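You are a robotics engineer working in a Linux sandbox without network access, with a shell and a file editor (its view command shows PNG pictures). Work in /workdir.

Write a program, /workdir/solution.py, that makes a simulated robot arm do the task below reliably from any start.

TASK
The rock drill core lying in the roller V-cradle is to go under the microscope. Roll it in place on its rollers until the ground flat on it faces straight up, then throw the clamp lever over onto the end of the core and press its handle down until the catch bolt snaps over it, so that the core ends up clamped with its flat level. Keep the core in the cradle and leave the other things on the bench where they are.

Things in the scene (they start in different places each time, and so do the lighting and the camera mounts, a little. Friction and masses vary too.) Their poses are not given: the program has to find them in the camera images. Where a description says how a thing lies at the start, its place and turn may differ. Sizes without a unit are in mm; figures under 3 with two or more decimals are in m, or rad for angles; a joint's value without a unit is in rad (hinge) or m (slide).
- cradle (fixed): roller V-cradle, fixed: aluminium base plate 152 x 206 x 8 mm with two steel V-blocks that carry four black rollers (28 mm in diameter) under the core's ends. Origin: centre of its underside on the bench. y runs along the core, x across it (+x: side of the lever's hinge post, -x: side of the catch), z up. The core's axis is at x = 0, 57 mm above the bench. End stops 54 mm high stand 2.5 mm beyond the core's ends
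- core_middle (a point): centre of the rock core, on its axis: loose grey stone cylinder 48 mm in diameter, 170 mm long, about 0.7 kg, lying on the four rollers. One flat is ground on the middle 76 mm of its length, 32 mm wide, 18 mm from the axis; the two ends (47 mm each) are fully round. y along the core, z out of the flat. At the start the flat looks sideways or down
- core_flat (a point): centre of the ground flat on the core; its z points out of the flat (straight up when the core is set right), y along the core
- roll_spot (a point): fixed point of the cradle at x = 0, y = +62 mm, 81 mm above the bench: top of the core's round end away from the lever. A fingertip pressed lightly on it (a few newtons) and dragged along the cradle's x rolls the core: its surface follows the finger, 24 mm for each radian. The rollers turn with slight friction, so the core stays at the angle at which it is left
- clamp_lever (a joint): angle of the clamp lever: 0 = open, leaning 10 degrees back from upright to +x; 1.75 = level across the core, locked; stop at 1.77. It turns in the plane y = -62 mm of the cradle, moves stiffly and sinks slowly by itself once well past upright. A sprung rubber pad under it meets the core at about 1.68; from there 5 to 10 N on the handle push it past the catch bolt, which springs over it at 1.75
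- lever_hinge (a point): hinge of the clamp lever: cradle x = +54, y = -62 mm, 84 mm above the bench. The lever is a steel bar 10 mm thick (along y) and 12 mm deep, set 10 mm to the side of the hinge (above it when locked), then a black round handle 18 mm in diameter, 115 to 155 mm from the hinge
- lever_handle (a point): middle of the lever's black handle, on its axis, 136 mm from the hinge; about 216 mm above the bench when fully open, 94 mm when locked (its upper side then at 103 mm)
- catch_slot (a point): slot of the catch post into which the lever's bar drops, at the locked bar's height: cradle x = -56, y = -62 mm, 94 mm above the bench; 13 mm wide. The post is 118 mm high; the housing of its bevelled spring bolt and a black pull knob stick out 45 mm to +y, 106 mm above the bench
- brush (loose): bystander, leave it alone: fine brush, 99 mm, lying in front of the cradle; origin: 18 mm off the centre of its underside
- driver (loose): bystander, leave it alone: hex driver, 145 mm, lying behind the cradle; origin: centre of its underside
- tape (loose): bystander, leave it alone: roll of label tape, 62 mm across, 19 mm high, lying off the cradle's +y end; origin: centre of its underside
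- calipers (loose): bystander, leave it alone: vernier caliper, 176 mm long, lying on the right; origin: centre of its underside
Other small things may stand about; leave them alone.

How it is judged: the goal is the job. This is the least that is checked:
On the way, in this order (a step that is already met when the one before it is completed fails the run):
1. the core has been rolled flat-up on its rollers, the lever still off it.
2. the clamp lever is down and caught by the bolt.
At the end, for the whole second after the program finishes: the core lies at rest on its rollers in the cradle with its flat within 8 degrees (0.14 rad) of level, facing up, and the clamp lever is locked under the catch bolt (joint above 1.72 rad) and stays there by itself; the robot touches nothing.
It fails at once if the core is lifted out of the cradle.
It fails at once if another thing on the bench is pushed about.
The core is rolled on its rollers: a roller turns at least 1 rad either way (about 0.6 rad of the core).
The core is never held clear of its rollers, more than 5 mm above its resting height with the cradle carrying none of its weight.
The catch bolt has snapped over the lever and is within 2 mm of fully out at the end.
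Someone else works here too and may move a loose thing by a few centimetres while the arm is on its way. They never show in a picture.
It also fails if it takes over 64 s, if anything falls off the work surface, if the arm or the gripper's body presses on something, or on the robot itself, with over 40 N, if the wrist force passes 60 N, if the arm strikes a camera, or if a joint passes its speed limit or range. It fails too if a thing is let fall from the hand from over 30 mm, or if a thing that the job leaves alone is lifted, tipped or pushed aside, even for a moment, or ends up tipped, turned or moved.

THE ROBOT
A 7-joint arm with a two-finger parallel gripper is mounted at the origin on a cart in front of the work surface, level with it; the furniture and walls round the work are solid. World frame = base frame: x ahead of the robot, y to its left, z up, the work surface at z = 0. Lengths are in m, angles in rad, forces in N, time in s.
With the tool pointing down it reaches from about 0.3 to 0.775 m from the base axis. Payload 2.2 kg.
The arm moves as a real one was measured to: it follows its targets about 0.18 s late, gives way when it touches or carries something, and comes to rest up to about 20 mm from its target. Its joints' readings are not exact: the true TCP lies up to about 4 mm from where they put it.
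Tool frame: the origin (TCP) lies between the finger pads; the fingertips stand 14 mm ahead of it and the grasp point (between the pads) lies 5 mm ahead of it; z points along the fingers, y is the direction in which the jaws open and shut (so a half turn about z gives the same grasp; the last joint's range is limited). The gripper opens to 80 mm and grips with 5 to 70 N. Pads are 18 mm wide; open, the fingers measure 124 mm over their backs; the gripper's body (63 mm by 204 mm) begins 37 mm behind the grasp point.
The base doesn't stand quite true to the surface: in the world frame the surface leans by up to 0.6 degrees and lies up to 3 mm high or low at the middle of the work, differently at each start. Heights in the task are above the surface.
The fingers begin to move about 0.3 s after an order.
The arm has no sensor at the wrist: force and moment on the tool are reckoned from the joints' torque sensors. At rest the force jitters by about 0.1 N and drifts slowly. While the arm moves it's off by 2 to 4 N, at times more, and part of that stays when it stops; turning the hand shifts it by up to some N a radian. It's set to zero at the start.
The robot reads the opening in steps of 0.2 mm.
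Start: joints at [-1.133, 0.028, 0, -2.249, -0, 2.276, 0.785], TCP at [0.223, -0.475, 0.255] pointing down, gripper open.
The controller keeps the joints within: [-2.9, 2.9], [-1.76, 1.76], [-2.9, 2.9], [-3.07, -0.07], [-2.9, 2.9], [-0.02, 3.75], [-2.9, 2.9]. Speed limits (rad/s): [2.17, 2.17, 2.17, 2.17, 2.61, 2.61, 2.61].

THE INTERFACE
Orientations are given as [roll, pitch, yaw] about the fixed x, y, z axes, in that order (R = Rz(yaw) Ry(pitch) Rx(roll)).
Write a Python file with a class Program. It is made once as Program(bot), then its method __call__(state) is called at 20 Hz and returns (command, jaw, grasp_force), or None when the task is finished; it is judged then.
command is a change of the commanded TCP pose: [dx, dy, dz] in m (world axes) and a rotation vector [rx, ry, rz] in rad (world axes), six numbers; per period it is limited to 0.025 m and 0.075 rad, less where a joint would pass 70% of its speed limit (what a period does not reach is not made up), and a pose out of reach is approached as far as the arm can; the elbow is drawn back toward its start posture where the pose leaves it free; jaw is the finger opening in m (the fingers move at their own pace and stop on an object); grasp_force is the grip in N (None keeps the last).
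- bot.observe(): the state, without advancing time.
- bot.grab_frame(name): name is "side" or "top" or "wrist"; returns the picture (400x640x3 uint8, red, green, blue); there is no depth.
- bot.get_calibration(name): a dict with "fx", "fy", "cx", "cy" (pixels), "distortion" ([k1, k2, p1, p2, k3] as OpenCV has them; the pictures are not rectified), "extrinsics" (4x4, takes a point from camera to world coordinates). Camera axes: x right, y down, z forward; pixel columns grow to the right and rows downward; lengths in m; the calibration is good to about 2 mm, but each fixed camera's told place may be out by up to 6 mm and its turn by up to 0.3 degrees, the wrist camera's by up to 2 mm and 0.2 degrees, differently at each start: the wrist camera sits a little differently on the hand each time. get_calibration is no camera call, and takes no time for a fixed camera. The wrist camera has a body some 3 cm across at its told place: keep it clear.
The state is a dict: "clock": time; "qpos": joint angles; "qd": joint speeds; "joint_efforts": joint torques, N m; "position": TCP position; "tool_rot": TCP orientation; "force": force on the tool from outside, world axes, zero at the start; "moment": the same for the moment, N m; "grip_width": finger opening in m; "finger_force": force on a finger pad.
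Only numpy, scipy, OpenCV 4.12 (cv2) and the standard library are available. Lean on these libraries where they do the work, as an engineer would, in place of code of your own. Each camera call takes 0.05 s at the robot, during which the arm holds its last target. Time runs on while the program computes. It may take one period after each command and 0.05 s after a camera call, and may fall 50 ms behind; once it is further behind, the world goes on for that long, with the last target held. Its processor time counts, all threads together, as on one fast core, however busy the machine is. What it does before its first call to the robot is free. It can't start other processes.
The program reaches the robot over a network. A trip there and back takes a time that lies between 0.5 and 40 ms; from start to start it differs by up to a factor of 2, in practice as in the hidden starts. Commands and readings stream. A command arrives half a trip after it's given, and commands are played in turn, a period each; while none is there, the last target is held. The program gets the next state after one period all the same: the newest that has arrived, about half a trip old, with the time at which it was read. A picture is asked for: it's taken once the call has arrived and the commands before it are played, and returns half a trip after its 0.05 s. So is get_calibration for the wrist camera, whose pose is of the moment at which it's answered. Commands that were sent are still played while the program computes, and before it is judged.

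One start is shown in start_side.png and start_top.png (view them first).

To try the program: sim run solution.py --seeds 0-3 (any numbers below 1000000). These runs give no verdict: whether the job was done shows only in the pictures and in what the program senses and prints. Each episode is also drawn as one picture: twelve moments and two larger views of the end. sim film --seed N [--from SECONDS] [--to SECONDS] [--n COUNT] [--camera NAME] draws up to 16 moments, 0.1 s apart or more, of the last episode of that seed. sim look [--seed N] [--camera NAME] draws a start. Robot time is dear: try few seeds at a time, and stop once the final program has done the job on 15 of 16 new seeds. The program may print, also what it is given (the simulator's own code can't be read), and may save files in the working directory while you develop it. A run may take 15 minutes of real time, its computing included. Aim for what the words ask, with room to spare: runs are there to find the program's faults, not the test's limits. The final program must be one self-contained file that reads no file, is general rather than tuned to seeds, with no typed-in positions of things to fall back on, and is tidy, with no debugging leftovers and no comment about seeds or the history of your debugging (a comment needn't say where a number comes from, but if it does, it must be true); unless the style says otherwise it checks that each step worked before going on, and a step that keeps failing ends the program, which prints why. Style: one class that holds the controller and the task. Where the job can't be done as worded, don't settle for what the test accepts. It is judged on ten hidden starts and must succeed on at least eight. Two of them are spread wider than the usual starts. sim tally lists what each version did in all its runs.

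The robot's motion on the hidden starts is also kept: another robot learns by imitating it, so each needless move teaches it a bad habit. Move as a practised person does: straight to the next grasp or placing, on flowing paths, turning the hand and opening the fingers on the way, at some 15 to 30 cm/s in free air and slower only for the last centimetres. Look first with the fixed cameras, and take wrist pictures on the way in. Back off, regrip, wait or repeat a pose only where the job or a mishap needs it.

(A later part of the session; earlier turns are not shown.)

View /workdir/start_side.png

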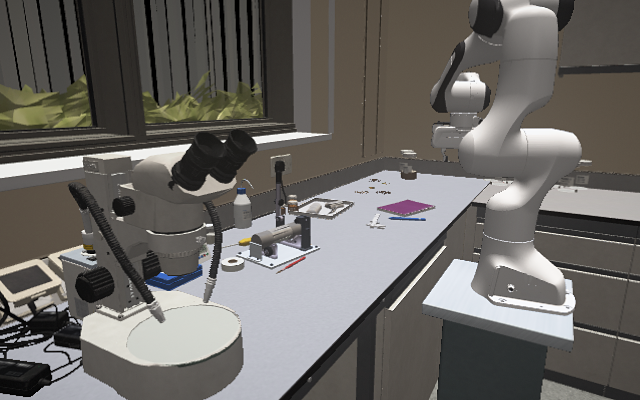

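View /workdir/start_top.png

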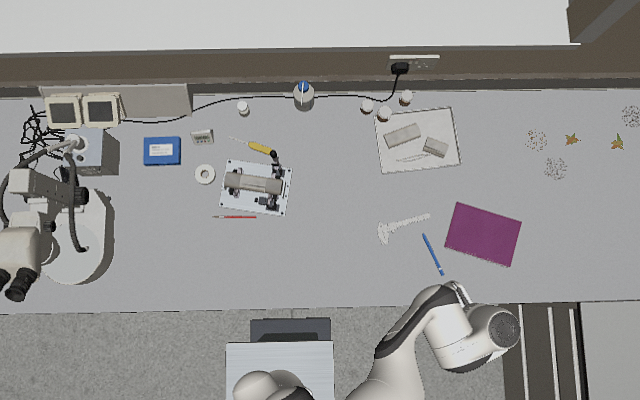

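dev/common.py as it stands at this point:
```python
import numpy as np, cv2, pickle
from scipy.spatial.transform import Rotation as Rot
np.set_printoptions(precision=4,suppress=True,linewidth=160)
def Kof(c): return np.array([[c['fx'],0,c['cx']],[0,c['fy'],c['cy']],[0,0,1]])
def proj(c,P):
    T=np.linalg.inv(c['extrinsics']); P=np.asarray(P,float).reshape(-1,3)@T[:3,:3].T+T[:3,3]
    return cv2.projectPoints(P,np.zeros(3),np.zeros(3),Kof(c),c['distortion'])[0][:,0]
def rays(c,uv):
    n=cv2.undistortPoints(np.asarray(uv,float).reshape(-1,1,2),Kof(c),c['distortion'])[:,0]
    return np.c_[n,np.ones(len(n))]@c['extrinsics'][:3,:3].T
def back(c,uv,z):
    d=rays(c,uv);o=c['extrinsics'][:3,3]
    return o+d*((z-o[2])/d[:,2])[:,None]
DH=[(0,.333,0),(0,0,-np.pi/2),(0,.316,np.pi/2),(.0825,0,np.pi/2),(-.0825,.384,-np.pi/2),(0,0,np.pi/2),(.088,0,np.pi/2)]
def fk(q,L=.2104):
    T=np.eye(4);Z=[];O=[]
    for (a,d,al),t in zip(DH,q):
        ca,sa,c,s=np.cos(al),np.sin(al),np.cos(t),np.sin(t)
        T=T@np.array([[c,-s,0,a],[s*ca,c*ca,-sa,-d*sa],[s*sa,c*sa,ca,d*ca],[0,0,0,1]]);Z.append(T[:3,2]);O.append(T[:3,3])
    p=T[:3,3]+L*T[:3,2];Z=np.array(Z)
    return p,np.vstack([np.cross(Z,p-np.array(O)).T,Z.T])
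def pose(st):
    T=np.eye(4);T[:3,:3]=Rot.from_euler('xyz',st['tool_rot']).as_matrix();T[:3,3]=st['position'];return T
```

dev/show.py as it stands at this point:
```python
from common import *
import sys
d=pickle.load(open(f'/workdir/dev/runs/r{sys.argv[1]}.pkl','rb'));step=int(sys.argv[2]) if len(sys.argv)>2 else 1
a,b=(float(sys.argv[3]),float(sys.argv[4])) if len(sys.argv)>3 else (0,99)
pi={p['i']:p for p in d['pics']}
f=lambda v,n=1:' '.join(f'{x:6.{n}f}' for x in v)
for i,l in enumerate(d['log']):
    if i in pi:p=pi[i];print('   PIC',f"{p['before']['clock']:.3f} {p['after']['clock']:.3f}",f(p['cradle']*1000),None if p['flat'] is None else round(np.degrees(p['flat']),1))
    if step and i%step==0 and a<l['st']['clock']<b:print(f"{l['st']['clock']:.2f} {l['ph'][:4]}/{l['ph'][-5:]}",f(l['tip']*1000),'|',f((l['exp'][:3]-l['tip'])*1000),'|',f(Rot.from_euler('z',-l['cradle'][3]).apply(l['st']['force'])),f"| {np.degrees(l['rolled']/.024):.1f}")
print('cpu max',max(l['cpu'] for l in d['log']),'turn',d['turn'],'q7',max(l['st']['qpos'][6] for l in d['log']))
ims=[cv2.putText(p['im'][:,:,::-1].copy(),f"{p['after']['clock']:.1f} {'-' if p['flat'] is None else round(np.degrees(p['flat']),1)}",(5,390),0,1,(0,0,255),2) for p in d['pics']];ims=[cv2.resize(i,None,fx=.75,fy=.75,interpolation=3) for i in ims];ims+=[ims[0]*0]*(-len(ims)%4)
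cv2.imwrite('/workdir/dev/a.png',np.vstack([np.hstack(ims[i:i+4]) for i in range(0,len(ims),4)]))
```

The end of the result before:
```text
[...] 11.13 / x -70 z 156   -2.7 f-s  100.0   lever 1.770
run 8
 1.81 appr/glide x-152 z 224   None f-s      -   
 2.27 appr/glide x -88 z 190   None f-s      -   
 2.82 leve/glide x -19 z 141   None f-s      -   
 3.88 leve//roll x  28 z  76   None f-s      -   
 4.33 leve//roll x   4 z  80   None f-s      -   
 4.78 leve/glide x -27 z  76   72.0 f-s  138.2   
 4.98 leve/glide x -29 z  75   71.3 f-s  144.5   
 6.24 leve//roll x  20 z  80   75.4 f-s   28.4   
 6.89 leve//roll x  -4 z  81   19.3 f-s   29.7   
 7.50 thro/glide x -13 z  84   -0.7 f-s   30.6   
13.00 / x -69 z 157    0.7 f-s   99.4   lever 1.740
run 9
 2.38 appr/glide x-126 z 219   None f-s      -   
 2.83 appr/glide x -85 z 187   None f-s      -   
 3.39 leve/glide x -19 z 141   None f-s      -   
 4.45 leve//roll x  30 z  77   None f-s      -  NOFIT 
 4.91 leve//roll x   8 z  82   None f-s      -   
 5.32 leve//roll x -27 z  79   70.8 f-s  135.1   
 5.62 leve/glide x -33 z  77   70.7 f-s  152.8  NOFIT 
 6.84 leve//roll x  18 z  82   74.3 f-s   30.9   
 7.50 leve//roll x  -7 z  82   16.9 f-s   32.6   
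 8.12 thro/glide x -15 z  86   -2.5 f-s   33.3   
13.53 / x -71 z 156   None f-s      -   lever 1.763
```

```bash
cd /workdir/dev; python - <<'E'
from common import *
ims=[]
for r in (6,9,7,8):
    d=pickle.load(open(f'runs/r{r}.pkl','rb'));ims.append(np.vstack([d['pics'][-2]['im'],d['pics'][-1]['im']]))
cv2.imwrite('b.png',cv2.resize(np.hstack(ims),None,fx=.78,fy=.78,interpolation=3)[:,:,::-1])
E
python show.py 9 3 3 99
```

View /workdir/dev/b.png

View /workdir/pics/film_12_102.png

```text
   PIC 2.308 2.375  511.0   32.4   -4.3 -238.3 None
   PIC 2.775 2.833  510.0   30.7   -3.6 -237.2 None
3.03 appr/glide  -51.9   43.7  168.3 |    2.4   -4.0    2.5 |   -2.0   -0.8    3.0 | -102.4
3.18 appr/glide  -33.2   50.3  156.0 |    1.7   -1.7    2.1 |   -0.3    0.3    1.8 | -84.0
   PIC 3.333 3.392  510.0   30.8   -3.1 -236.9 None
3.39 leve/glide  -15.9   55.8  136.0 |    1.1    0.3    3.5 |    0.9    0.9    1.0 | -37.9
3.54 leve/glide   -9.9   59.3  123.7 |    4.8   -0.2    2.1 |   -1.6    0.6    1.2 | -23.7
3.69 leve/glide    6.3   62.1  113.8 |    1.3   -1.2   -1.5 |   -1.2    1.7    2.6 | 15.1
3.84 leve/glide   20.2   62.2  100.3 |   -0.5   -0.5   -0.4 |   -0.3   -0.2    1.7 | 48.4
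3.99 leve/glide   27.7   61.7   86.5 |   -0.1    0.3    2.8 |   -0.4    0.9    1.4 | 67.3
4.14 leve/glide   28.4   61.6   78.3 |   -0.8    0.4    3.5 |    0.6   -0.6    6.2 | 69.3
4.29 leve//land   30.8   61.7   78.0 |   -5.0    0.3    0.9 |   -0.1    1.1    2.9 | 76.2
   PIC 4.392 4.450  510.0   30.8   -3.1 -236.9 None
4.50 leve//roll   29.4   61.8   77.3 |   -5.0    0.2    2.2 |    6.6   -0.0    5.4 | 72.1
4.65 leve//roll   24.9   61.7   80.0 |   -6.3    0.3    0.8 |    8.5   -0.3    6.3 | 60.0
4.80 leve//roll   14.0   61.6   82.8 |   -5.7    0.4   -1.8 |    5.4   -0.4    5.2 | 33.4
   PIC 4.850 4.908  510.0   30.9   -3.0 -237.7 None
5.01 leve//roll   -6.6   61.7   82.3 |    0.3    0.3   -1.3 |    4.3    0.1    4.5 | -15.7
5.16 leve//roll  -17.7   61.7   82.0 |    0.9    0.3   -1.1 |    3.6    0.6    3.7 | -42.2
   PIC 5.258 5.317  510.6   30.7   -3.2 -234.6 70.8
5.37 leve/glide  -30.6   61.0   74.9 |    3.3    1.0    3.3 |    1.7    2.3    0.3 | -75.7
5.52 leve/glide  -32.4   59.9   73.8 |    2.9    2.1    6.6 |    1.5    2.1   -0.6 | -81.2
   PIC 5.567 5.625  510.0   30.8   -3.1 -236.9 71.0
5.72 leve/glide  -31.0   59.7   88.8 |   -1.7    2.3   -0.5 |    0.2   -0.1    0.4 | -76.9
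5.88 leve/glide  -23.8   61.7   96.9 |   -3.2    0.3   -4.3 |   -1.2    1.1    0.8 | -57.2
6.03 leve/glide  -13.0   60.7   97.4 |   -1.9    1.3   -2.7 |   -3.1    0.2   -0.2 | -31.1
6.17 leve/glide   -0.1   59.4   94.5 |   -0.8    2.6    0.2 |   -0.4    1.2   -0.4 | -0.2
6.33 leve/glide   11.4   59.4   90.3 |   -0.2    2.6    1.8 |    0.1    1.5    0.7 | 27.2
6.47 leve/glide   17.0   60.3   85.2 |    0.2    1.7    2.0 |    0.7    0.9    1.0 | 40.6
6.62 leve//land   17.7   61.0   82.5 |   -0.9    1.0   -0.9 |   -1.3   -2.2    5.7 | 42.3
   PIC 6.775 6.842  510.0   30.8   -2.9 -238.2 74.3
6.84 leve//roll   18.1   61.0   81.9 |   -2.0    1.0   -0.9 |    0.8   -2.1    7.9 | 43.3
6.99 leve//roll   15.6   60.9   82.2 |   -3.6    1.1   -1.2 |    4.2   -2.2    6.8 | 37.2
7.14 leve//roll    6.4   61.1   82.0 |   -2.3    0.9   -1.0 |    3.7   -2.7    8.5 | 15.4
7.29 leve//roll   -0.6   61.0   82.4 |   -1.6    1.0   -1.4 |    3.9   -0.6    7.4 | -1.4
   PIC 7.442 7.500  510.2   30.9   -3.1 -237.5 16.9
7.50 leve//roll   -7.5   61.2   82.0 |   -0.6    0.8   -1.0 |    5.1   -0.7    7.0 | -17.8
7.65 leve//roll   -9.5   61.2   82.2 |   -1.1    0.8   -1.2 |    4.7   -0.6    6.9 | -22.6
7.80 leve//roll  -11.4   61.2   82.3 |   -1.4    0.8   -1.3 |    4.5   -1.5    7.4 | -27.2
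7.95 leve/glide  -14.2   61.2   82.3 |   -0.1    0.8   -0.2 |    3.5   -1.5    5.4 | -34.0
   PIC 8.050 8.117  510.3   31.0   -2.6 -236.7 -2.5
8.17 thro/glide  -15.1   63.2   90.7 |    0.8   -1.1    0.5 |    1.4    1.6   -0.6 | -36.0
8.32 thro/glide  -13.2   64.1  101.3 |    0.5   -1.0    2.6 |    0.4    1.7   -1.6 | -31.6
8.47 thro/glide   -6.5   65.8  122.1 |   -1.2   -1.0    1.0 |    0.5    0.1   -1.8 | -15.5
8.62 thro/glide    3.3   67.8  146.4 |   -0.9   -2.5   -1.2 |   -0.9   -0.1   -0.5 | 7.8
8.77 thro/glide   18.7   66.1  168.0 |    0.2   -3.4   -1.8 |   -1.4    1.6   -0.3 | 44.7
8.92 thro/glide   40.3   58.9  184.9 |    1.1   -2.8   -1.1 |   -3.1    1.8    0.5 | 102.4
9.07 thro/glide   65.2   48.1  197.1 |    1.2   -2.8    0.5 |   -0.6    1.5   -0.5 | 102.4
9.22 thro/glide   89.3   33.2  206.1 |    1.0   -3.3    1.7 |    0.3    1.7   -0.5 | 102.4
9.37 thro/glide  108.4   13.3  212.4 |    0.8   -3.1    2.0 |    0.9    1.3   -0.6 | 102.4
9.52 thro/glide  119.9  -11.1  216.2 |    0.6   -2.0    1.3 |    0.9    1.0   -0.8 | 102.4
9.67 thro/glide  124.8  -35.6  217.9 |   -0.1   -0.3    0.4 |   -0.2    2.4   -0.1 | 102.4
9.82 thro/glide  124.2  -53.5  218.5 |   -0.9   -0.3   -0.5 |    0.5    1.6    1.8 | 102.4
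9.97 thro/glide  118.8  -60.7  218.4 |   -1.4   -1.3   -0.8 |    0.8    2.2    0.8 | 102.4
10.12 thro/glide  106.2  -60.6  218.0 |   -0.7   -1.4   -0.3 |    0.5    2.5   -0.9 | 102.4
10.27 thro/glide   88.2  -60.9  222.1 |   -0.4   -0.6   -1.1 |    1.9    1.2   -0.7 | 102.4
10.42 thro/glide   66.9  -61.8  227.3 |   -1.1    0.1   -2.1 |    2.1    1.0   -0.5 | 102.4
10.57 thro/glide   42.5  -62.0  228.0 |   -1.2   -0.1   -1.8 |    2.4    0.5    1.5 | 102.4
10.72 thro/glide   16.7  -61.4  222.3 |   -0.9   -0.6   -1.0 |    1.8   -0.2   -0.1 | 39.8
10.87 thro/glide   -8.6  -61.1  212.0 |   -0.5   -0.9   -0.8 |    2.9    1.4    0.8 | -20.5
11.02 thro/glide  -31.7  -61.3  197.6 |   -0.3   -0.7   -1.1 |    2.0    1.4    1.1 | -79.0
11.17 thro/glide  -51.5  -62.2  180.2 |   -0.0    0.2   -1.3 |    1.9    0.6    3.4 | -102.4
11.32 thro/glide  -67.0  -63.1  161.8 |    0.2    1.1   -1.9 |    1.8   -0.3    2.9 | -102.4
11.47 thro/glide  -77.3  -63.5  143.5 |   -0.1    1.5   -1.6 |    1.3   -0.1    1.4 | -102.4
11.62 thro/glide  -82.8  -63.8  127.9 |   -0.5    1.8   -0.4 |   -1.6    2.3    1.4 | -102.4
11.77 lock/lever  -84.4  -64.1  118.9 |   -0.7    2.1    0.0 |    0.6    1.1    2.4 | -102.4
11.92 lock/lever  -85.5  -64.9  112.2 |   -1.0    2.9    0.5 |    0.3    1.4    2.6 | -102.4
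12.07 lock/lever  -86.5  -64.8  105.6 |   -1.3    2.8    0.8 |   -2.1   -1.0    3.8 | -102.4
12.22 lock/lever  -87.1  -64.6  100.0 |   -2.1    2.6    0.2 |  -10.3   -3.2   25.8 | -102.4
12.37 lock/lever  -87.5  -64.6  100.6 |   -1.9    2.6   -1.4 |    2.9   -2.0    3.6 | -102.4
12.52 lock/lever  -87.6  -64.6  100.3 |   -1.8    2.6   -1.1 |    2.6   -2.2    8.4 | -102.4
12.67 lock/lever  -87.7  -64.6  100.1 |   -1.7    2.6   -0.9 |    2.6   -2.4   12.8 | -102.4
12.82 lock/glide  -87.6  -64.6  100.1 |   -1.9    2.6   -0.3 |    1.8   -3.2   13.9 | -102.4
12.97 lock/glide  -87.9  -63.4  105.2 |   -2.5    1.9    4.0 |    0.3   -1.1   -2.3 | -102.4
13.12 lock/glide  -85.9  -62.3  123.2 |   -0.4   -1.2    2.0 |   -0.2    1.0   -1.8 | -102.4
13.27 lock/glide  -78.2  -67.4  142.4 |    1.8   -0.9   -1.5 |   -2.2    0.9    0.4 | -102.4
13.42 lock/glide  -70.9  -72.2  153.6 |    3.9   -0.6   -2.0 |   -0.5    1.2   -0.6 | -102.4
   PIC 13.467 13.525  511.6   29.8   -3.9 -234.1 None
cpu max 0.02904151199999999 turn -1.3699599836876792 q7 2.755528952168545
```

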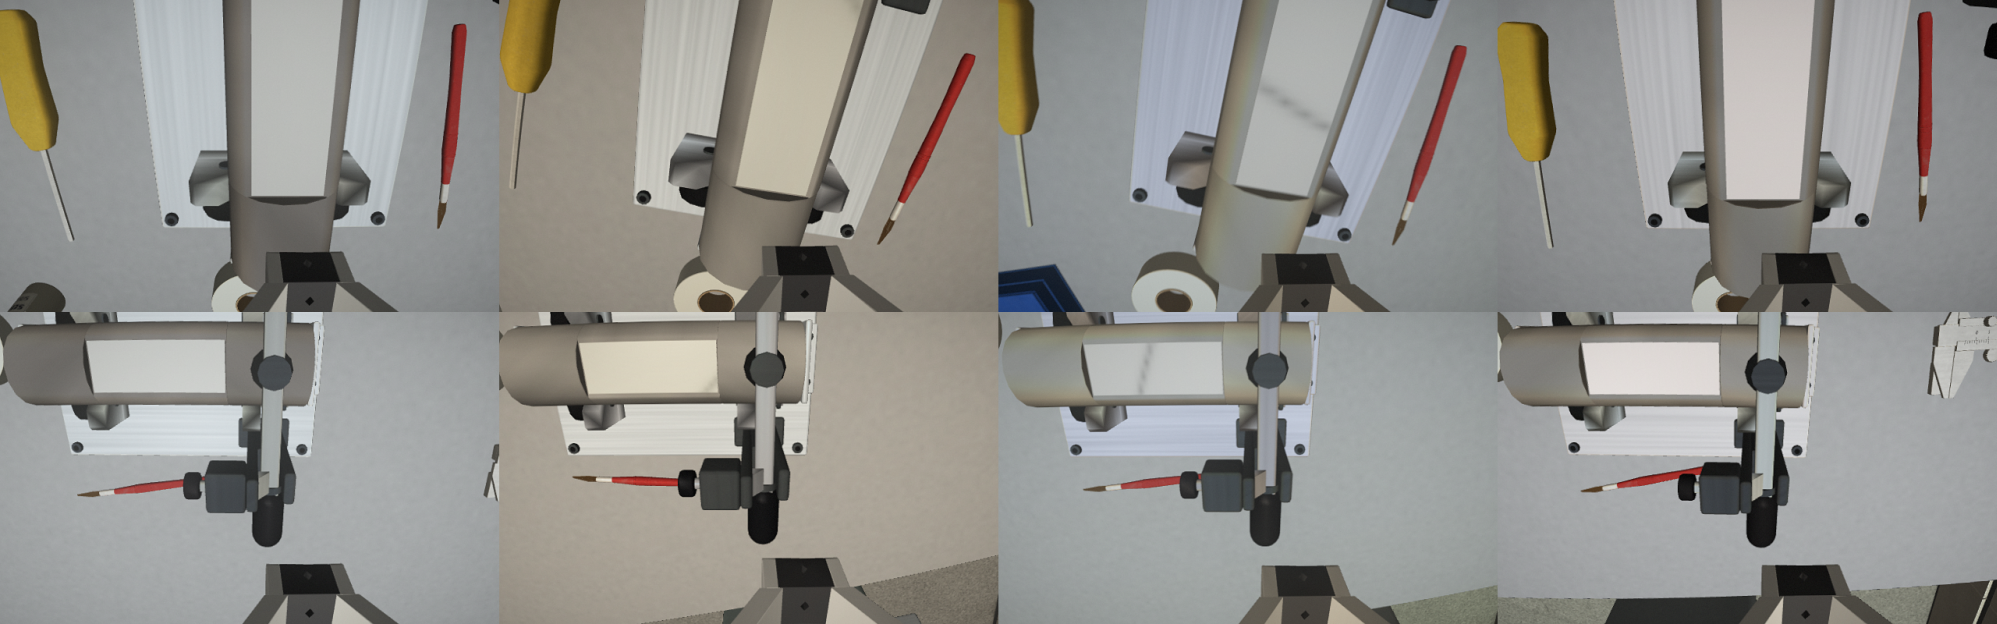

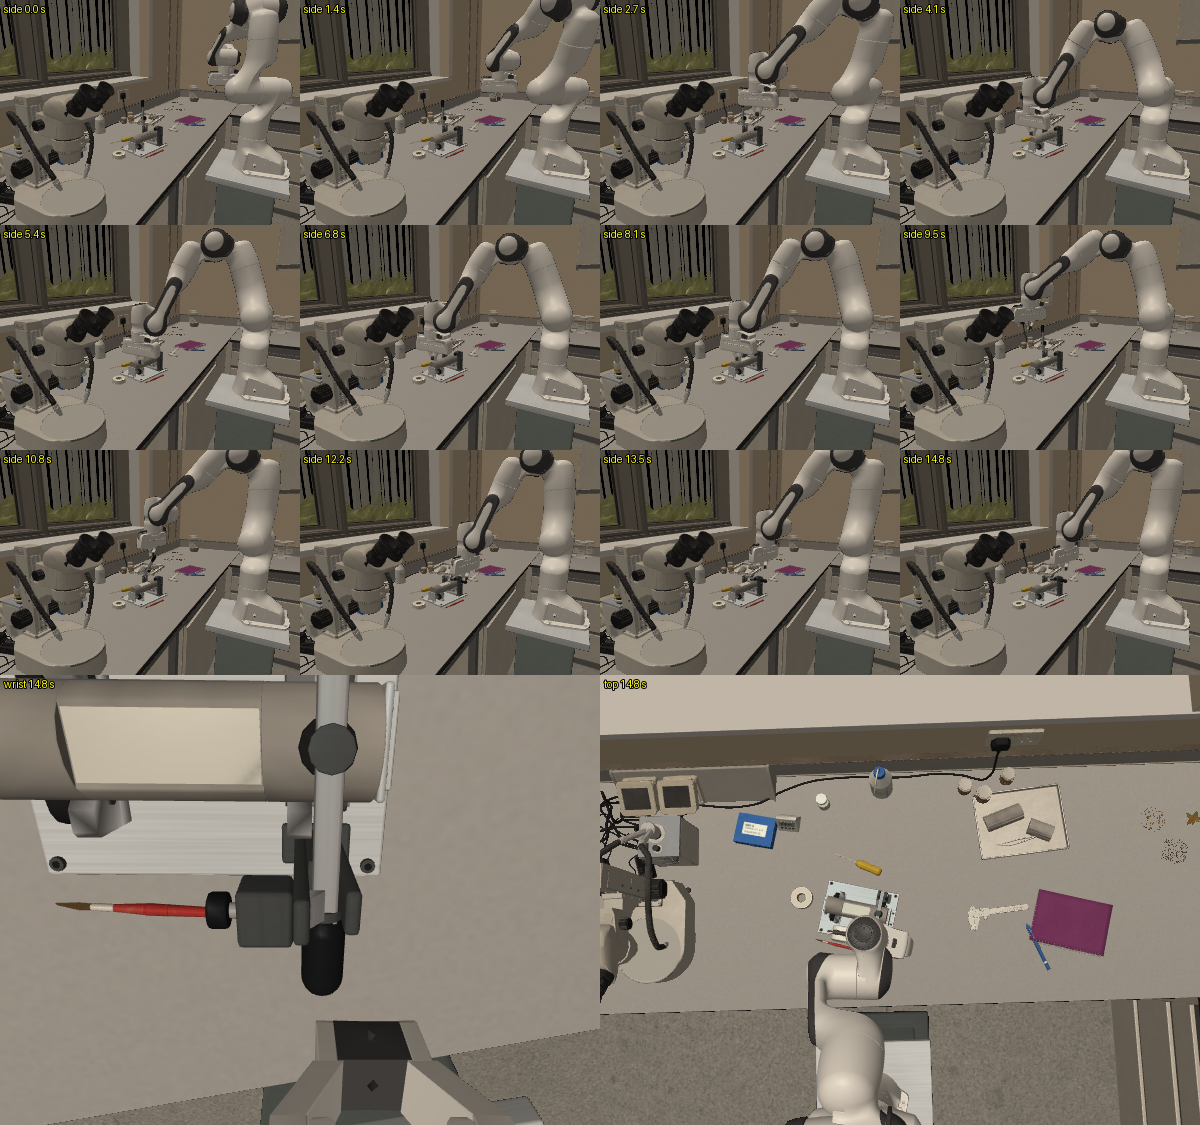

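```bash
cd /workdir && cat solution.py && sim tally
```

```text
"""Roll a drill core flat-up in its cradle with the closed fingertips, then clamp it.

Motions are planned in the cradle's frame as a "stance": the centre of the closed
fingertips (x, y, z), the hand's turn about the vertical and its outward lean.
The flat's angle is 0 when it faces up and positive toward the cradle's +x.
"""
import cv2
import numpy as np
from scipy.interpolate import CubicSpline
from scipy.ndimage import gaussian_filter1d, map_coordinates
from scipy.optimize import least_squares
from scipy.spatial import cKDTree
from scipy.spatial.transform import Rotation

MM = 1e-3
PERIOD = 0.05
UP = np.array([0.0, 0.0, 1.0])
STILL = np.zeros(5)

# The cradle and the core, in the cradle's frame.
RADIUS = 24 * MM
AXIS_Z = 57 * MM
ROLL_Y = 62 * MM
FLAT_HEIGHT = 18 * MM
POLISH = np.array([14.1, 18.3]) * MM    # half width and height of the flat's polished face
HINGE = np.array([54, -62, 84]) * MM
LEVER_LEAN = np.radians(10)
LEVER_PAD, LEVER_HELD, LEVER_STOP = 1.68, 1.72, 1.77
HANDLE_BACK = 19 * MM                   # from the hinge's line to the back of the handle
COLLAR = np.array([114.5, 16]) * MM     # where the bar's back meets the handle's dark collar
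POST_BEARING = np.radians(-21)          # from further round, the catch post hides the core
SCREW_RADIUS = 4.6 * MM
SCREWS = np.array([[x, y, 10.5] for x in (66, -70) for y in (94, -94)]) * MM
DARK_SPOTS = np.array([[87, -62, 216], [90, -62, 232], [-56, -42, 114], [-56, -21, 110],
                       [-56, -72, 110], [54, -72, 88], [54, -52, 88], [33, 62, 36],
                       [-33, 62, 36], [-56, -50, 114], [-56, -35, 114], [85, -62, 204],
                       [33, -62, 36], [-33, -62, 36]]) * MM
PLATE_SPOTS = np.array([[x, y, 8] for x in (-66, -55, 62) for y in (5, 20, 35, 70, 80)]
                       + [[x, y, 8] for x in (-54, -42, 38, 50) for y in (-96, 96)]) * MM

# The arm: its links (a, d, alpha) and a spring-and-friction model of how it follows targets.
LINKS = [(0, 0.333, 0), (0, 0, -np.pi / 2), (0, 0.316, np.pi / 2), (0.0825, 0, np.pi / 2),
         (-0.0825, 0.384, -np.pi / 2), (0, 0, np.pi / 2), (0.088, 0, np.pi / 2)]
FLANGE, TCP = 0.1, 0.2056
JOINT_ZEROS = np.array([0, 0, 0, 0, 0.021, -0.005, -0.041])     # true minus read angles
HAND_STIFFNESS = np.diag([360.0] * 3 + [15.0] * 3)
HAND_DAMPING = np.diag([32.0] * 3 + [2.0] * 3)
JOINT_STIFFNESS = np.diag([36, 27, 45, 22.5, 31.5, 22.5, 9])
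JOINT_DAMPING = np.diag([4, 6, 5, 5, 3, 2, 1.0])
JOINT_FRICTION = np.array([0.6, 1.0, 0.8, 0.85, 0.6, 0.5, 0.4])
MOVING_MASS = np.array([[8.0, 0, -2.8], [0, 5.0, 0], [-2.8, 0, 7.2]])
DELAY = 0.105                           # from a command to its effect, without the network
JOINT_STEP = 0.58 * PERIOD * np.array([2.17] * 4 + [2.61] * 3)
TIP_AHEAD = 13 * MM
TIP_HALF = np.array([9, 14.5]) * MM     # half size of the closed tips along the tool's x and y
WRIST_ROOM = 1.78                       # largest turn of the hand to the right of the arm
NEAR_REACH, FAR_REACH = 0.38, 0.745     # comfortable with the tool pointing down

# Motion.
TOP_SPEED = 0.29
GENTLE, BRISK = 0.5, 0.8                # accelerations
STANCE_SCALE = np.array([1, 1, 1, 0.19, 0.19])                  # metres that a radian counts for
FEEDBACK_GAIN, TRIM_RATE = 0.2, 1.5
ERROR_LIMIT = np.array([0.012] * 3 + [0.025] * 3)
FORCE_LIMIT = 45.0

# The job.
ROLL_FORCE = 5.0
ROLL_SPEED, CREEP_SPEED = 0.07, 0.015
LANDING_WRAP, LEAVING_WRAP = 0.42, 0.52     # how far down the core's sides a stroke may reach
COAST_TIME = 0.11                       # the core rolls on this long after the order to lift
SLIP = 1.04                             # travel of the finger for a unit of the core's surface
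LEVEL, TOLERANCE = np.radians(4), np.radians(8)
MAX_STROKES = 8
PRESS_SPEED = 0.04
PRESS_FORCES = (14.0, 20.0, 26.0)


class Program:
    def __init__(self, bot):
        self.bot = bot
        self.state = None
        self.job = self.run()

        self.cradle = None              # x, y, z and yaw in the world
        self.located = False            # whether the wrist camera has confirmed that pose
        self.roll_turn = None           # the hand's turn while it rolls the core
        self.tip_half = None            # half size of the tips across the core at that turn

        self.target = None              # the commanded TCP pose
        self.stance, self.rate = None, STILL
        self.history = []               # recent (time, stance) pairs
        self.trim = np.zeros(6)
        self.trip = 0.0                 # time of a network round trip

        self.lens, self.mount = None, None
        self.picture = None             # the last wrist picture ...
        self.seen_from = None           # ... the TCP's pose when it was taken,
        self.sighted = None             # the cradle's pose in it,
        self.flat = None                # and the flat's angle, unless it was hidden

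    def __call__(self, state):
        self.state = state
        try:
            return next(self.job), 0.0, 30.0
        except StopIteration:
            return None
        except RuntimeError as reason:
            print(f"Stopped: {reason}.")
            return None

    # ---------------------------------------------------------------- task

    def run(self):
        self.prepare()
        yield from self.approach()
        yield from self.level_core()
        yield from self.throw_lever()
        yield from self.lock_lever()

    def prepare(self):
        """Find the cradle from above and start the controller where the arm stands."""
        self.cradle = self.find_cradle()
        self.lens = self.bot.get_calibration("wrist")
        self.state = self.bot.observe()
        self.mount = np.linalg.solve(self.told_pose(self.state), self.lens["extrinsics"])
        self.target = self.tcp_pose(self.state)
        turn = np.arctan2(self.target[1, 0], self.target[0, 0]) - self.cradle[3]
        self.stance = np.r_[self.tip(self.target, self.cradle), turn, 0.0]
        self.history = [(self.state["clock"] - PERIOD, self.stance)]

        # The camera rides over the flat, as nearly as the last joint's range allows.
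        spot = self.to_world([0, ROLL_Y, 0])
        self.roll_turn = max(-np.pi / 2, np.arctan2(spot[1], spot[0]) - WRIST_ROOM - self.cradle[3])
        self.tip_half = np.abs([np.cos(self.roll_turn), np.sin(self.roll_turn)]) @ TIP_HALF

    def approach(self):
        """Come in over the catch side, clear of the lever, looking at the cradle on the way."""
        survey = np.r_[np.array([-115, -20, 205]) * MM, self.roll_turn + 0.15, 0]
        above = np.r_[np.array([-15, 56, 140]) * MM, self.roll_turn, 0]
        onward = self.shift([0.05, 0.025, -0.09])
        stances = [survey, above]
        halfway = (self.stance + survey) / 2
        outward = (self.to_world(halfway[:3]) * [1, 1, 0]) @ self.frame(self.cradle)[:3, :3]
        if np.linalg.norm(outward) < NEAR_REACH:
            stances.insert(0, halfway + self.shift(outward * (NEAR_REACH / np.linalg.norm(outward) - 1)))
        yield from self.glide(stances, onward, looks=(1.0, 0.55))
        from_the_side = self.flat
        self.look()
        if not self.located:
            yield from self.glide([above + 0.2 * onward])
            for _ in range(4):
                yield self.servo(self.stance, STILL)
            self.look()
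        if not self.located:
            raise RuntimeError("the wrist camera does not find the cradle's screws")
        if self.flat is None:
            self.flat = from_the_side

    def level_core(self):
        """Stroke the core round until a picture shows the flat level."""
        way, strokes = -1.0, 0
        while self.flat is None or abs(self.flat) > LEVEL:
            if strokes == MAX_STROKES:
                raise RuntimeError("the flat does not come level")
            if self.flat is not None:
                way = -np.sign(self.flat)
            start = yield from self.land(way)
            yield from self.roll(way, start)
            strokes += 1
        print(f"Flat at {np.degrees(self.flat):.1f} deg after {strokes} stroke(s).")

    def land(self, way):
        """Set the tips on the core with room to roll it along way * x; return the place."""
        needed = RADIUS * (np.pi if self.flat is None else abs(self.flat))
        finish = min(needed / 2, self.tip_half - 3 * MM)
        start = max(finish - needed, -self.tip_half - RADIUS * LANDING_WRAP)
        landing, normal, _ = self.on_core(way * start)
        down = self.shift(-normal)
        stances = [landing - 7 * MM * down, landing]
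        top = AXIS_Z + RADIUS
        if self.stance[2] < top + 25 * MM and abs(landing[0] - self.stance[0]) > 25 * MM:
            over = (self.stance + stances[0]) / 2
            over[2] = top + 14 * MM
            stances.insert(0, over)
        yield from self.glide(stances, 0.02 * down)
        for share in (0.5, 1.0, 1.0):
            yield self.servo(landing, 0.01 * down, -share * ROLL_FORCE * normal)
        return start

    def roll(self, way, along):
        """Drag the core round until the flat is up or the stroke runs out, then lift off and look.

        The flat turns with the finger. Pictures fix that reckoning: one at the start, more while
        the flat stays hidden, and one shortly before it comes level.
        """
        end = self.tip_half + RADIUS * LEAVING_WRAP
        _, normal, tangent = self.on_core(way * along)
        free_trim = self.trim
        goal, speed, look_time, look_left = np.inf, 0.0, 0.0, 0.0
        while True:
            done = way * self.rolled(self.tcp_pose(self.state), self.cradle)
            left = goal - done
            coast = (COAST_TIME + self.trip) * (max(way * self.velocity() @ tangent, 0) + speed) / 2
            if left < coast + 0.3 * MM or along > end:
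                break
            will_look = self.state["clock"] > look_time or left < look_left
            spare = min(left - DELAY * speed, goal - along + 2 * MM) - 4 * MM
            speed = min(speed + 0.014, ROLL_SPEED, CREEP_SPEED + 2 * max(spare, 0), 0.025 + 4 * (end - along))
            now = self.command_time(will_look)
            along += speed * (now - self.history[-1][0])
            stance, normal, tangent = self.on_core(way * along)
            yield self.servo(stance, self.shift(way * speed * tangent), -ROLL_FORCE * normal, now)
            if will_look:
                self.look(adopt=look_time == 0)
                look_time, look_left = self.state["clock"] + 0.3, -np.inf
                if self.flat is not None:
                    goal = way * (self.rolled(self.seen_from, self.sighted) - SLIP * RADIUS * self.flat)
                    look_time = np.inf
                    look_left = 11 * MM if RADIUS * abs(self.flat) > 14 * MM else -np.inf

        # Lift from where the finger comes to rest, so that it does not drag the core on.
        self.stance, normal, _ = self.on_core(way * min(done + coast, end))
        away = self.shift(normal)
        self.rate, self.trim = 0.02 * away, free_trim
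        yield from self.glide([self.stance + 8 * MM * away], 0.05 * away, looks=(0.0,))

    def throw_lever(self):
        """Go round behind the handle and sweep it over until its pad nears the core."""
        clearance = self.shift([12 * MM, 0, 0])
        reach = np.hypot(*self.to_world((self.on_handle(0.0) + clearance)[:3])[:2])
        lean = np.arcsin(np.clip((reach - FAR_REACH) / TCP, 0, 0.4))
        rise = np.array([self.stance[0] / 2 + 20 * MM, 64 * MM, 160 * MM, 0.75 * self.roll_turn, 0.3 * lean])
        beside = np.array([108 * MM, 12 * MM, 214 * MM, 0.25 * self.roll_turn, 0.8 * lean])
        behind = self.on_handle(0.0, lean) + clearance
        yield from self.glide([rise, beside, behind], self.shift([-0.05, -0.015, 0]), pace=BRISK)
        arc = [self.on_handle(angle, lean) for angle in np.linspace(0, LEVER_PAD - 0.05, 5)]
        yield from self.glide(arc, self.shift(-PRESS_SPEED * UP))

    def lock_lever(self):
        """Press the handle to its stop, lift off and see that the bolt holds it."""
        down = self.on_handle(LEVER_STOP)
        above = down + self.shift(18 * MM * UP)
        clear = down + self.shift([25 * MM, -12 * MM, 55 * MM])
        sinking = self.shift(-PRESS_SPEED * UP)
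        for attempt, force in enumerate(PRESS_FORCES):
            if attempt:
                yield from self.glide([above], sinking)
            steps = round((self.stance[2] - down[2]) / (PRESS_SPEED * PERIOD))
            for step, stance in enumerate(np.linspace(self.stance, down, steps + 1)[1:], 1):
                yield self.servo(stance, sinking, -3.0 * step / steps * UP)
            for push in np.r_[np.arange(4.0, force, 1.5), [force] * 4]:
                yield self.servo(down, STILL, -push * UP)
            yield from self.glide([above, clear], pace=BRISK)
            self.look()
            angle = self.measure_lever()
            if angle > LEVER_HELD:
                break
        else:
            raise RuntimeError("the catch bolt does not hold the lever")
        if self.flat is None or abs(self.flat) > TOLERANCE:
            raise RuntimeError("the lever is locked, but the flat no longer shows level")
        print(f"Lever locked at {angle:.2f} rad with the flat at {np.degrees(self.flat):.1f} deg.")

    # ------------------------------------------------------------ geometry

    def on_core(self, rolled):
        """Stance, contact normal and direction of travel after rolling this far from the top.

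        The core first runs along the tips' underside; then their edge follows it down.
        """
        under = np.clip(rolled, -self.tip_half, self.tip_half)
        angle = (rolled - under) / RADIUS
        normal = np.array([np.sin(angle), 0, np.cos(angle)])
        place = np.array([under, ROLL_Y, AXIS_Z]) + RADIUS * normal
        return np.r_[place, self.roll_turn, 0], normal, np.array([normal[2], 0, -normal[0]])

    def rolled(self, tcp, cradle):
        """The inverse of on_core for a measured TCP pose."""
        x = self.tip(tcp, cradle)[0]
        under = np.clip(x, -self.tip_half, self.tip_half)
        return under + RADIUS * np.arcsin(np.clip((x - under) / RADIUS, -0.9, 0.9))

    @staticmethod
    def lever_axes(angle):
        """Directions along the lever and out of its back."""
        tilt = angle - LEVER_LEAN
        return np.array([[-np.sin(tilt), 0, np.cos(tilt)], [np.cos(tilt), 0, np.sin(tilt)]])

    def on_handle(self, angle, lean=0.0):
        """Stance with the tips' leading edge on the handle's back.

        The edge slides outward as the lever falls, so that the tips end clear of the catch post.
        """
        share = angle / LEVER_STOP
        edge = HINGE + [(139 + 13 * share) * MM, HANDLE_BACK] @ self.lever_axes(angle)
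        return np.r_[edge + [TIP_HALF[0], 0, 0], 0, lean * max(0.0, 1 - 1.5 * share)]

    @staticmethod
    def shift(vector):
        """A change of stance that leaves the hand's orientation as it is."""
        return np.r_[vector, 0.0, 0.0]
< truncated lines 303-384 >
...the stances, taking wrist pictures at the given times before the end."""
        path = self.plan(stances, end_rate, pace)
        duration = path.x[-1]
        looks = [duration - early for early in looks]
        start, time = self.history[-1][0], 0.0
        while time < duration - PERIOD / 2:
            will_look = bool(looks) and self.state["clock"] - start >= looks[0] - PERIOD / 2
            now = self.command_time(will_look)
            time = min(now - start, duration + PERIOD / 2)
            yield self.servo(path(time), path(time, 1), time=now)
            if will_look:
                looks.pop(0)
                self.look()
        if looks:
            self.look()

    def command_time(self, will_look):
        """The moment to aim a command at: ahead by half the pause when a picture follows it."""
        return self.state["clock"] + will_look * (PERIOD + self.trip) / 2

    def velocity(self):
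        """The TCP's measured velocity in the cradle's frame."""
        return self.jacobians(self.state["qpos"])[1][:3] @ self.state["qd"] @ self.frame(self.cradle)[:3, :3]

    def expected(self):
        """The stance that the arm should have reached by the latest reading."""
        times, stances = map(np.array, zip(*self.history))
        return np.array([np.interp(self.state["clock"] - DELAY - self.trip, times, part) for part in stances.T])

    def servo(self, stance, rate, push=None, time=None):
        """One command: the stance, led by what inertia, damping, friction and the push will take away.

        Along a push the arm acts as a spring; in the other directions its error is trimmed out.
        """
        if np.linalg.norm(self.state["force"]) > FORCE_LIMIT:
            raise RuntimeError("the hand presses on something too hard")
        time = self.state["clock"] if time is None else time
        to_world = self.frame(self.cradle)[:3, :3]
        acceleration = (rate - self.rate)[:3] / max(time - self.history[-1][0], PERIOD)
        force = MOVING_MASS @ to_world @ np.clip(acceleration, -1, 1)
        error = self.difference(self.stance_pose(self.expected()), self.tcp_pose(self.state))
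        if push is not None:
            push = to_world @ push
            force += push
            error[:3] -= push * (push @ error[:3]) / (push @ push)
        error = np.clip(error, -ERROR_LIMIT, ERROR_LIMIT)
        self.trim = np.clip(self.trim + TRIM_RATE * PERIOD * error, -3 * ERROR_LIMIT, 3 * ERROR_LIMIT)

        pose = self.stance_pose(stance)
        twist = self.difference(self.stance_pose(stance + 0.01 * rate), pose) / 0.01
        flange, tcp = self.jacobians(self.state["qpos"])
        inverse = np.linalg.pinv(tcp)
        speeds = inverse @ twist
        torque = ((flange.T @ HAND_DAMPING @ flange + JOINT_DAMPING) @ speeds
                  + JOINT_FRICTION * np.tanh(speeds / 0.015) + tcp[:3].T @ force)
        lead = tcp @ np.linalg.solve(flange.T @ HAND_STIFFNESS @ flange + JOINT_STIFFNESS, torque)

        command = self.difference(self.moved(pose, lead + self.trim + FEEDBACK_GAIN * error), self.target)
        command /= max(1.0, np.linalg.norm(command[:3]) / 0.024, np.linalg.norm(command[3:]) / 0.073,
                       np.max(np.abs(inverse @ command) / JOINT_STEP))
        self.target = self.moved(self.target, command)
        self.stance, self.rate = stance, rate
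        self.history = self.history[-10:] + [(time, stance)]
        return command

    # -------------------------------------------------------------- vision

    @staticmethod
    def intrinsics(lens):
        matrix = np.array([[lens["fx"], 0, lens["cx"]], [0, lens["fy"], lens["cy"]], [0, 0, 1]])
        return matrix, np.asarray(lens["distortion"], float)

    def project(self, lens, camera, points):
        """Pixels of points that are given in the same frame as the camera's pose."""
        seen = (points - camera[:3, 3]) @ camera[:3, :3]
        pixels, _ = cv2.projectPoints(seen.reshape(-1, 3), np.zeros(3), np.zeros(3), *self.intrinsics(lens))
        return pixels.reshape(*points.shape[:-1], 2)

    def find_cradle(self):
        """The cradle's pose in the top picture.

        Dark dots are paired up as corner screws; the pair wins round which the cradle's dark
        parts and light plate show best. Complex numbers serve as points and turns on the bench.
        """
        lens = self.bot.get_calibration("top")
        camera = np.asarray(lens["extrinsics"])
        grey = cv2.cvtColor(self.bot.grab_frame("top"), cv2.COLOR_RGB2GRAY).astype(np.float32)
        ground = cv2.morphologyEx(grey, cv2.MORPH_CLOSE, np.ones((5, 5)))
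        depth = cv2.GaussianBlur(1 - grey / (ground + 1), (0, 0), 0.7)
        pixels = np.argwhere((depth == cv2.dilate(depth, np.ones((3, 3)))) & (depth > 0.12))[:, ::-1]
        rays = cv2.undistortPoints(pixels[:, None].astype(float), *self.intrinsics(lens))[:, 0]
        rays = np.c_[rays, np.ones(len(rays))] @ camera[:3, :3].T
        dots = (camera[:2, 3] + rays[:, :2] * (SCREWS[0, 2] - camera[2, 3]) / rays[:, 2:]) @ [1, 1j]
        dots = dots[(dots.real > 0.25) & (np.abs(dots) < 0.9)]

        corners = SCREWS[:, :2] @ [1, 1j]
        side = corners[0] - corners[1]
        first, second = np.nonzero(np.abs(np.abs(dots[:, None] - dots) - abs(side)) < 6 * MM)
        turns = np.tile(np.exp(1j * np.angle((dots[first] - dots[second]) / side)), 2)
        origins = np.tile(dots[first], 2) - turns * np.repeat(corners[[0, 2]], len(first))
        placed = origins[:, None] + turns[:, None] * corners
        misses, _ = cKDTree(np.c_[dots.real, dots.imag]).query(np.dstack([placed.real, placed.imag]))
        keep = np.sum(misses < 7 * MM, axis=1) >= 3
        if not keep.any():
            raise RuntimeError("the top camera does not show the cradle's screws")
        origins, turns, misses = origins[keep], turns[keep], misses[keep]

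        spots = np.vstack([SCREWS, DARK_SPOTS, PLATE_SPOTS])
        placed = origins[:, None] + turns[:, None] * (spots[:, :2] @ [1, 1j])
        pixels = self.project(lens, camera, np.dstack(np.broadcast_arrays(placed.real, placed.imag, spots[:, 2])))
        shades = map_coordinates(grey, [pixels[..., 1], pixels[..., 0]], order=1, mode="nearest")
        is_plate = np.arange(len(spots)) >= len(spots) - len(PLATE_SPOTS)
        match = np.nan_to_num(np.corrcoef(is_plate, shades)[0, 1:])
        match -= 0.4 * np.mean(np.minimum(misses / (7 * MM), 1) ** 2, axis=1)
        best = np.argmax(match)
        if match[best] < 0.55:
            raise RuntimeError("nothing in the top picture looks like the cradle")
        return np.array([origins[best].real, origins[best].imag, 0, np.angle(turns[best])])

    def look(self, adopt=True):
        """Take a wrist picture and read the cradle's pose and the flat's angle from it.

        adopt: whether the motion is to follow the newly seen pose of the cradle.
        """
        before = self.state
        self.picture = self.bot.grab_frame("wrist")
        self.state = self.bot.observe()
        self.trip = np.clip(self.state["clock"] - before["clock"] - PERIOD, 0, 0.04)
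        pose = self.tcp_pose(before)
        travel = self.difference(self.tcp_pose(self.state), pose)
        self.seen_from = self.moved(pose, travel * self.trip / (self.trip + PERIOD))
        self.sighted = self.fit_cradle()
        if self.sighted is None:
            self.sighted = self.cradle
        elif adopt:
            self.cradle, self.located = self.sighted, True
        self.flat = self.measure_flat()

    def camera(self, cradle):
        """The wrist camera's pose at the last picture, in the frame of this cradle pose."""
        return np.linalg.solve(self.frame(cradle), self.seen_from @ self.mount)

    def fit_cradle(self):
        """The cradle's pose by the corner screws in the wrist picture, or None if too few show."""
        grey = cv2.cvtColor(self.picture, cv2.COLOR_RGB2GRAY)
        camera = self.camera(self.cradle)
        search = (10 if self.located else 22) * MM
        screws, found = [], []
        for screw, pixel in zip(SCREWS, self.project(self.lens, camera, SCREWS)):
            scale = self.lens["fx"] / ((screw - camera[:3, 3]) @ camera[:3, 2])
            if not (0 < pixel[0] < grey.shape[1] and 0 < pixel[1] < grey.shape[0] and scale > 0):
                continue
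            half, room = round(1.5 * SCREW_RADIUS * scale), round(search * scale)
            disc = np.hypot(*np.mgrid[-half:half + 1, -half:half + 1]) - SCREW_RADIUS * scale
            window = cv2.getRectSubPix(grey, (2 * (half + room) + 1,) * 2, tuple(pixel), patchType=cv2.CV_32F)
            match = cv2.matchTemplate(window, np.clip(disc, -1, 1).astype(np.float32), cv2.TM_CCOEFF_NORMED)
            if match.max() > 0.78:
                peak = cv2.moments(np.maximum(match - 0.9 * match.max(), 0))
                screws.append(screw)
                found.append(pixel - room + np.array([peak["m10"], peak["m01"]]) / peak["m00"])
        if len(screws) < 2:
            return None

        def misfit(cradle):
            return (self.project(self.lens, self.camera(cradle), np.array(screws)) - found).ravel()

        fit = least_squares(misfit, self.cradle, method="lm")
        plausible = abs(fit.x[2]) < 12 * MM and abs(fit.x[3] - self.cradle[3]) < 0.07
        return fit.x if plausible and np.abs(fit.fun).max() < 5 else None

    def sample(self, points):
        """Log colours of the wrist picture at a grid of points on the cradle; NaN outside the picture."""
        pixels = self.project(self.lens, self.camera(self.sighted), points).astype(np.float32)
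        colours = np.log(cv2.remap(self.picture, pixels, None, cv2.INTER_LINEAR) + 5.0)
        colours[np.any((pixels < 0) | (pixels > np.array(self.picture.shape[1::-1]) - 1), axis=-1)] = np.nan
        return colours

    def measure_flat(self):
        """The flat's angle in the wrist picture, or None if it is hidden.

        Every angle is scored by what it predicts: the core's outline, which the flat notches,
        the borders of the polished face, no streaks between them, and the dark step at its end.
        """
        eye = self.camera(self.sighted)[:3, 3] - AXIS_Z * UP
        distance, bearing = np.hypot(eye[0], eye[2]), np.arctan2(eye[0], eye[2])
        if bearing < POST_BEARING:
            return None
        horizon = np.arccos(RADIUS / distance)
        offsets = np.arange(-30, 30, 0.2) * MM

        def across(angle, radius=RADIUS):
            """How far beside the axis a line appears that lies this far round from the camera."""
            return radius * np.sin(angle) * distance / (distance - radius * np.cos(angle))

        def colours(angle, radius, ys):
            return self.sample(np.dstack(np.broadcast_arrays(
                radius * np.sin(angle + bearing), ys[:, None], AXIS_Z + radius * np.cos(angle + bearing))))

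        def edges(first_y, last_y):
            """Strength, 0 to 1, at each offset, of the edges that run along this stretch of the core."""
            height = np.sqrt(np.maximum(RADIUS ** 2 - offsets ** 2, 0))
            aside = offsets * (1 - height / distance)
            rows = colours(np.arctan2(aside, height), np.hypot(aside, height), np.linspace(first_y, last_y, 14))
            rows = rows[np.isfinite(rows).all(axis=(1, 2))]
            if len(rows) < 4:
                return np.zeros_like(offsets)
            rise = np.abs(gaussian_filter1d(rows, 2, axis=1, order=1)).mean(axis=2)
            return np.tanh(np.median(rise, axis=0) / 0.04)

        # Angles count from the camera's bearing; the shifts allow for a sideways error of the pose.
        angles = np.radians(np.arange(-180, 180, 0.5))[:, None]
        shifts = np.linspace(-3, 3, 31) * MM
        round_end, middle = edges(41 * MM, 64 * MM), edges(-8 * MM, 30 * MM)
        facing = np.clip((distance * np.cos(angles) - FLAT_HEIGHT) / (0.15 * distance), 0, 1)
        rim_angle = np.arccos(FLAT_HEIGHT / RADIUS)
        rims = np.array([across(angles - rim_angle), across(angles + rim_angle)])
        borders = [across(angles + side * np.arctan2(*POLISH), np.hypot(*POLISH)) for side in (-1, 1)]
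        face = np.linspace(borders[0] + 1.5 * MM, borders[1] - 1.5 * MM, 24)
        score = -2 * (borders[1] - borders[0] > 4 * MM) * np.interp(face + shifts, offsets, middle).mean(axis=0)
        for side, border in zip((-1, 1), borders):
            notched = np.abs(angles - side * horizon) < rim_angle
            outline = np.where(notched, np.max(side * rims, axis=0), across(horizon))
            shown = facing * np.clip((outline - side * border) / MM - 0.6, 0, 1)
            score += np.interp(side * across(horizon) + shifts, offsets, round_end)
            score += np.interp(side * outline + shifts, offsets, middle)
            score += shown * (np.interp(border + shifts, offsets, middle) - 0.45)
        score = score.max(axis=1)

        fan = np.radians(np.arange(-60, 61, 3))
        shades = colours(fan, 21.5 * MM, np.linspace(27, 48, 43) * MM).mean(axis=2)
        dip = np.tanh(np.nan_to_num(np.minimum(shades[0], shades[-1]) - shades.min(axis=0)) / 0.25)
        dark_step = np.where(np.abs(angles - fan) < np.radians(21), dip, 1).min(axis=1)
        score += 2 * (np.abs(angles[:, 0]) < np.radians(72)) * (dark_step - 0.45)

        best, hidden = np.argmax(score), 0
        if score[best] < score[hidden] + 0.5:
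            return None
        return float(np.angle(np.exp(1j * (angles[best, 0] + bearing))))

    def measure_lever(self):
        """The lever's angle near the catch, from where its light bar ends at the dark collar."""
        angles = np.linspace(1.55, 1.85, 121)
        places = np.array([HINGE + COLLAR @ self.lever_axes(angle) for angle in angles])
        beside_bolt = np.array([[[0, y, 0]] for y in (-1.5, -2.5, -3.5)]) * MM
        shades = self.sample(places + beside_bolt).mean(axis=(0, 2))
        return angles[np.argmax(np.nan_to_num(gaussian_filter1d(shades, 2, order=1)))]
version 1, dev/p0.py: 1 runs, on seeds 0; peak wrist force 0 N, highest fall 0 mm, largest shift of a thing to be left alone 0 mm
version 2, dev/p1.py: 1 runs, on seeds 0; peak wrist force 2 N, highest fall 0 mm, largest shift of a thing to be left alone 0 mm
version 3, dev/logged.py: 1 runs, on seeds 3; peak wrist force 6 N, highest fall 0 mm, largest shift of a thing to be left alone 0 mm
version 4, dev/logged.py: 2 runs, on seeds 4-5; peak wrist force 30 N, highest fall 0 mm, largest shift of a thing to be left alone 0 mm
version 5, dev/logged.py: 2 runs, on seeds 15,23; peak wrist force 14 N, highest fall 0 mm, largest shift of a thing to be left alone 0 mm
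version 6, dev/logged.py: 1 runs, on seeds 7; peak wrist force 15 N, highest fall 0 mm, largest shift of a thing to be left alone 0 mm
version 7, dev/logged.py: 4 runs, on seeds 100-103; peak wrist force 19 N, highest fall 0 mm, largest shift of a thing to be left alone 0 mm
The program as it stands hasn't run.
```

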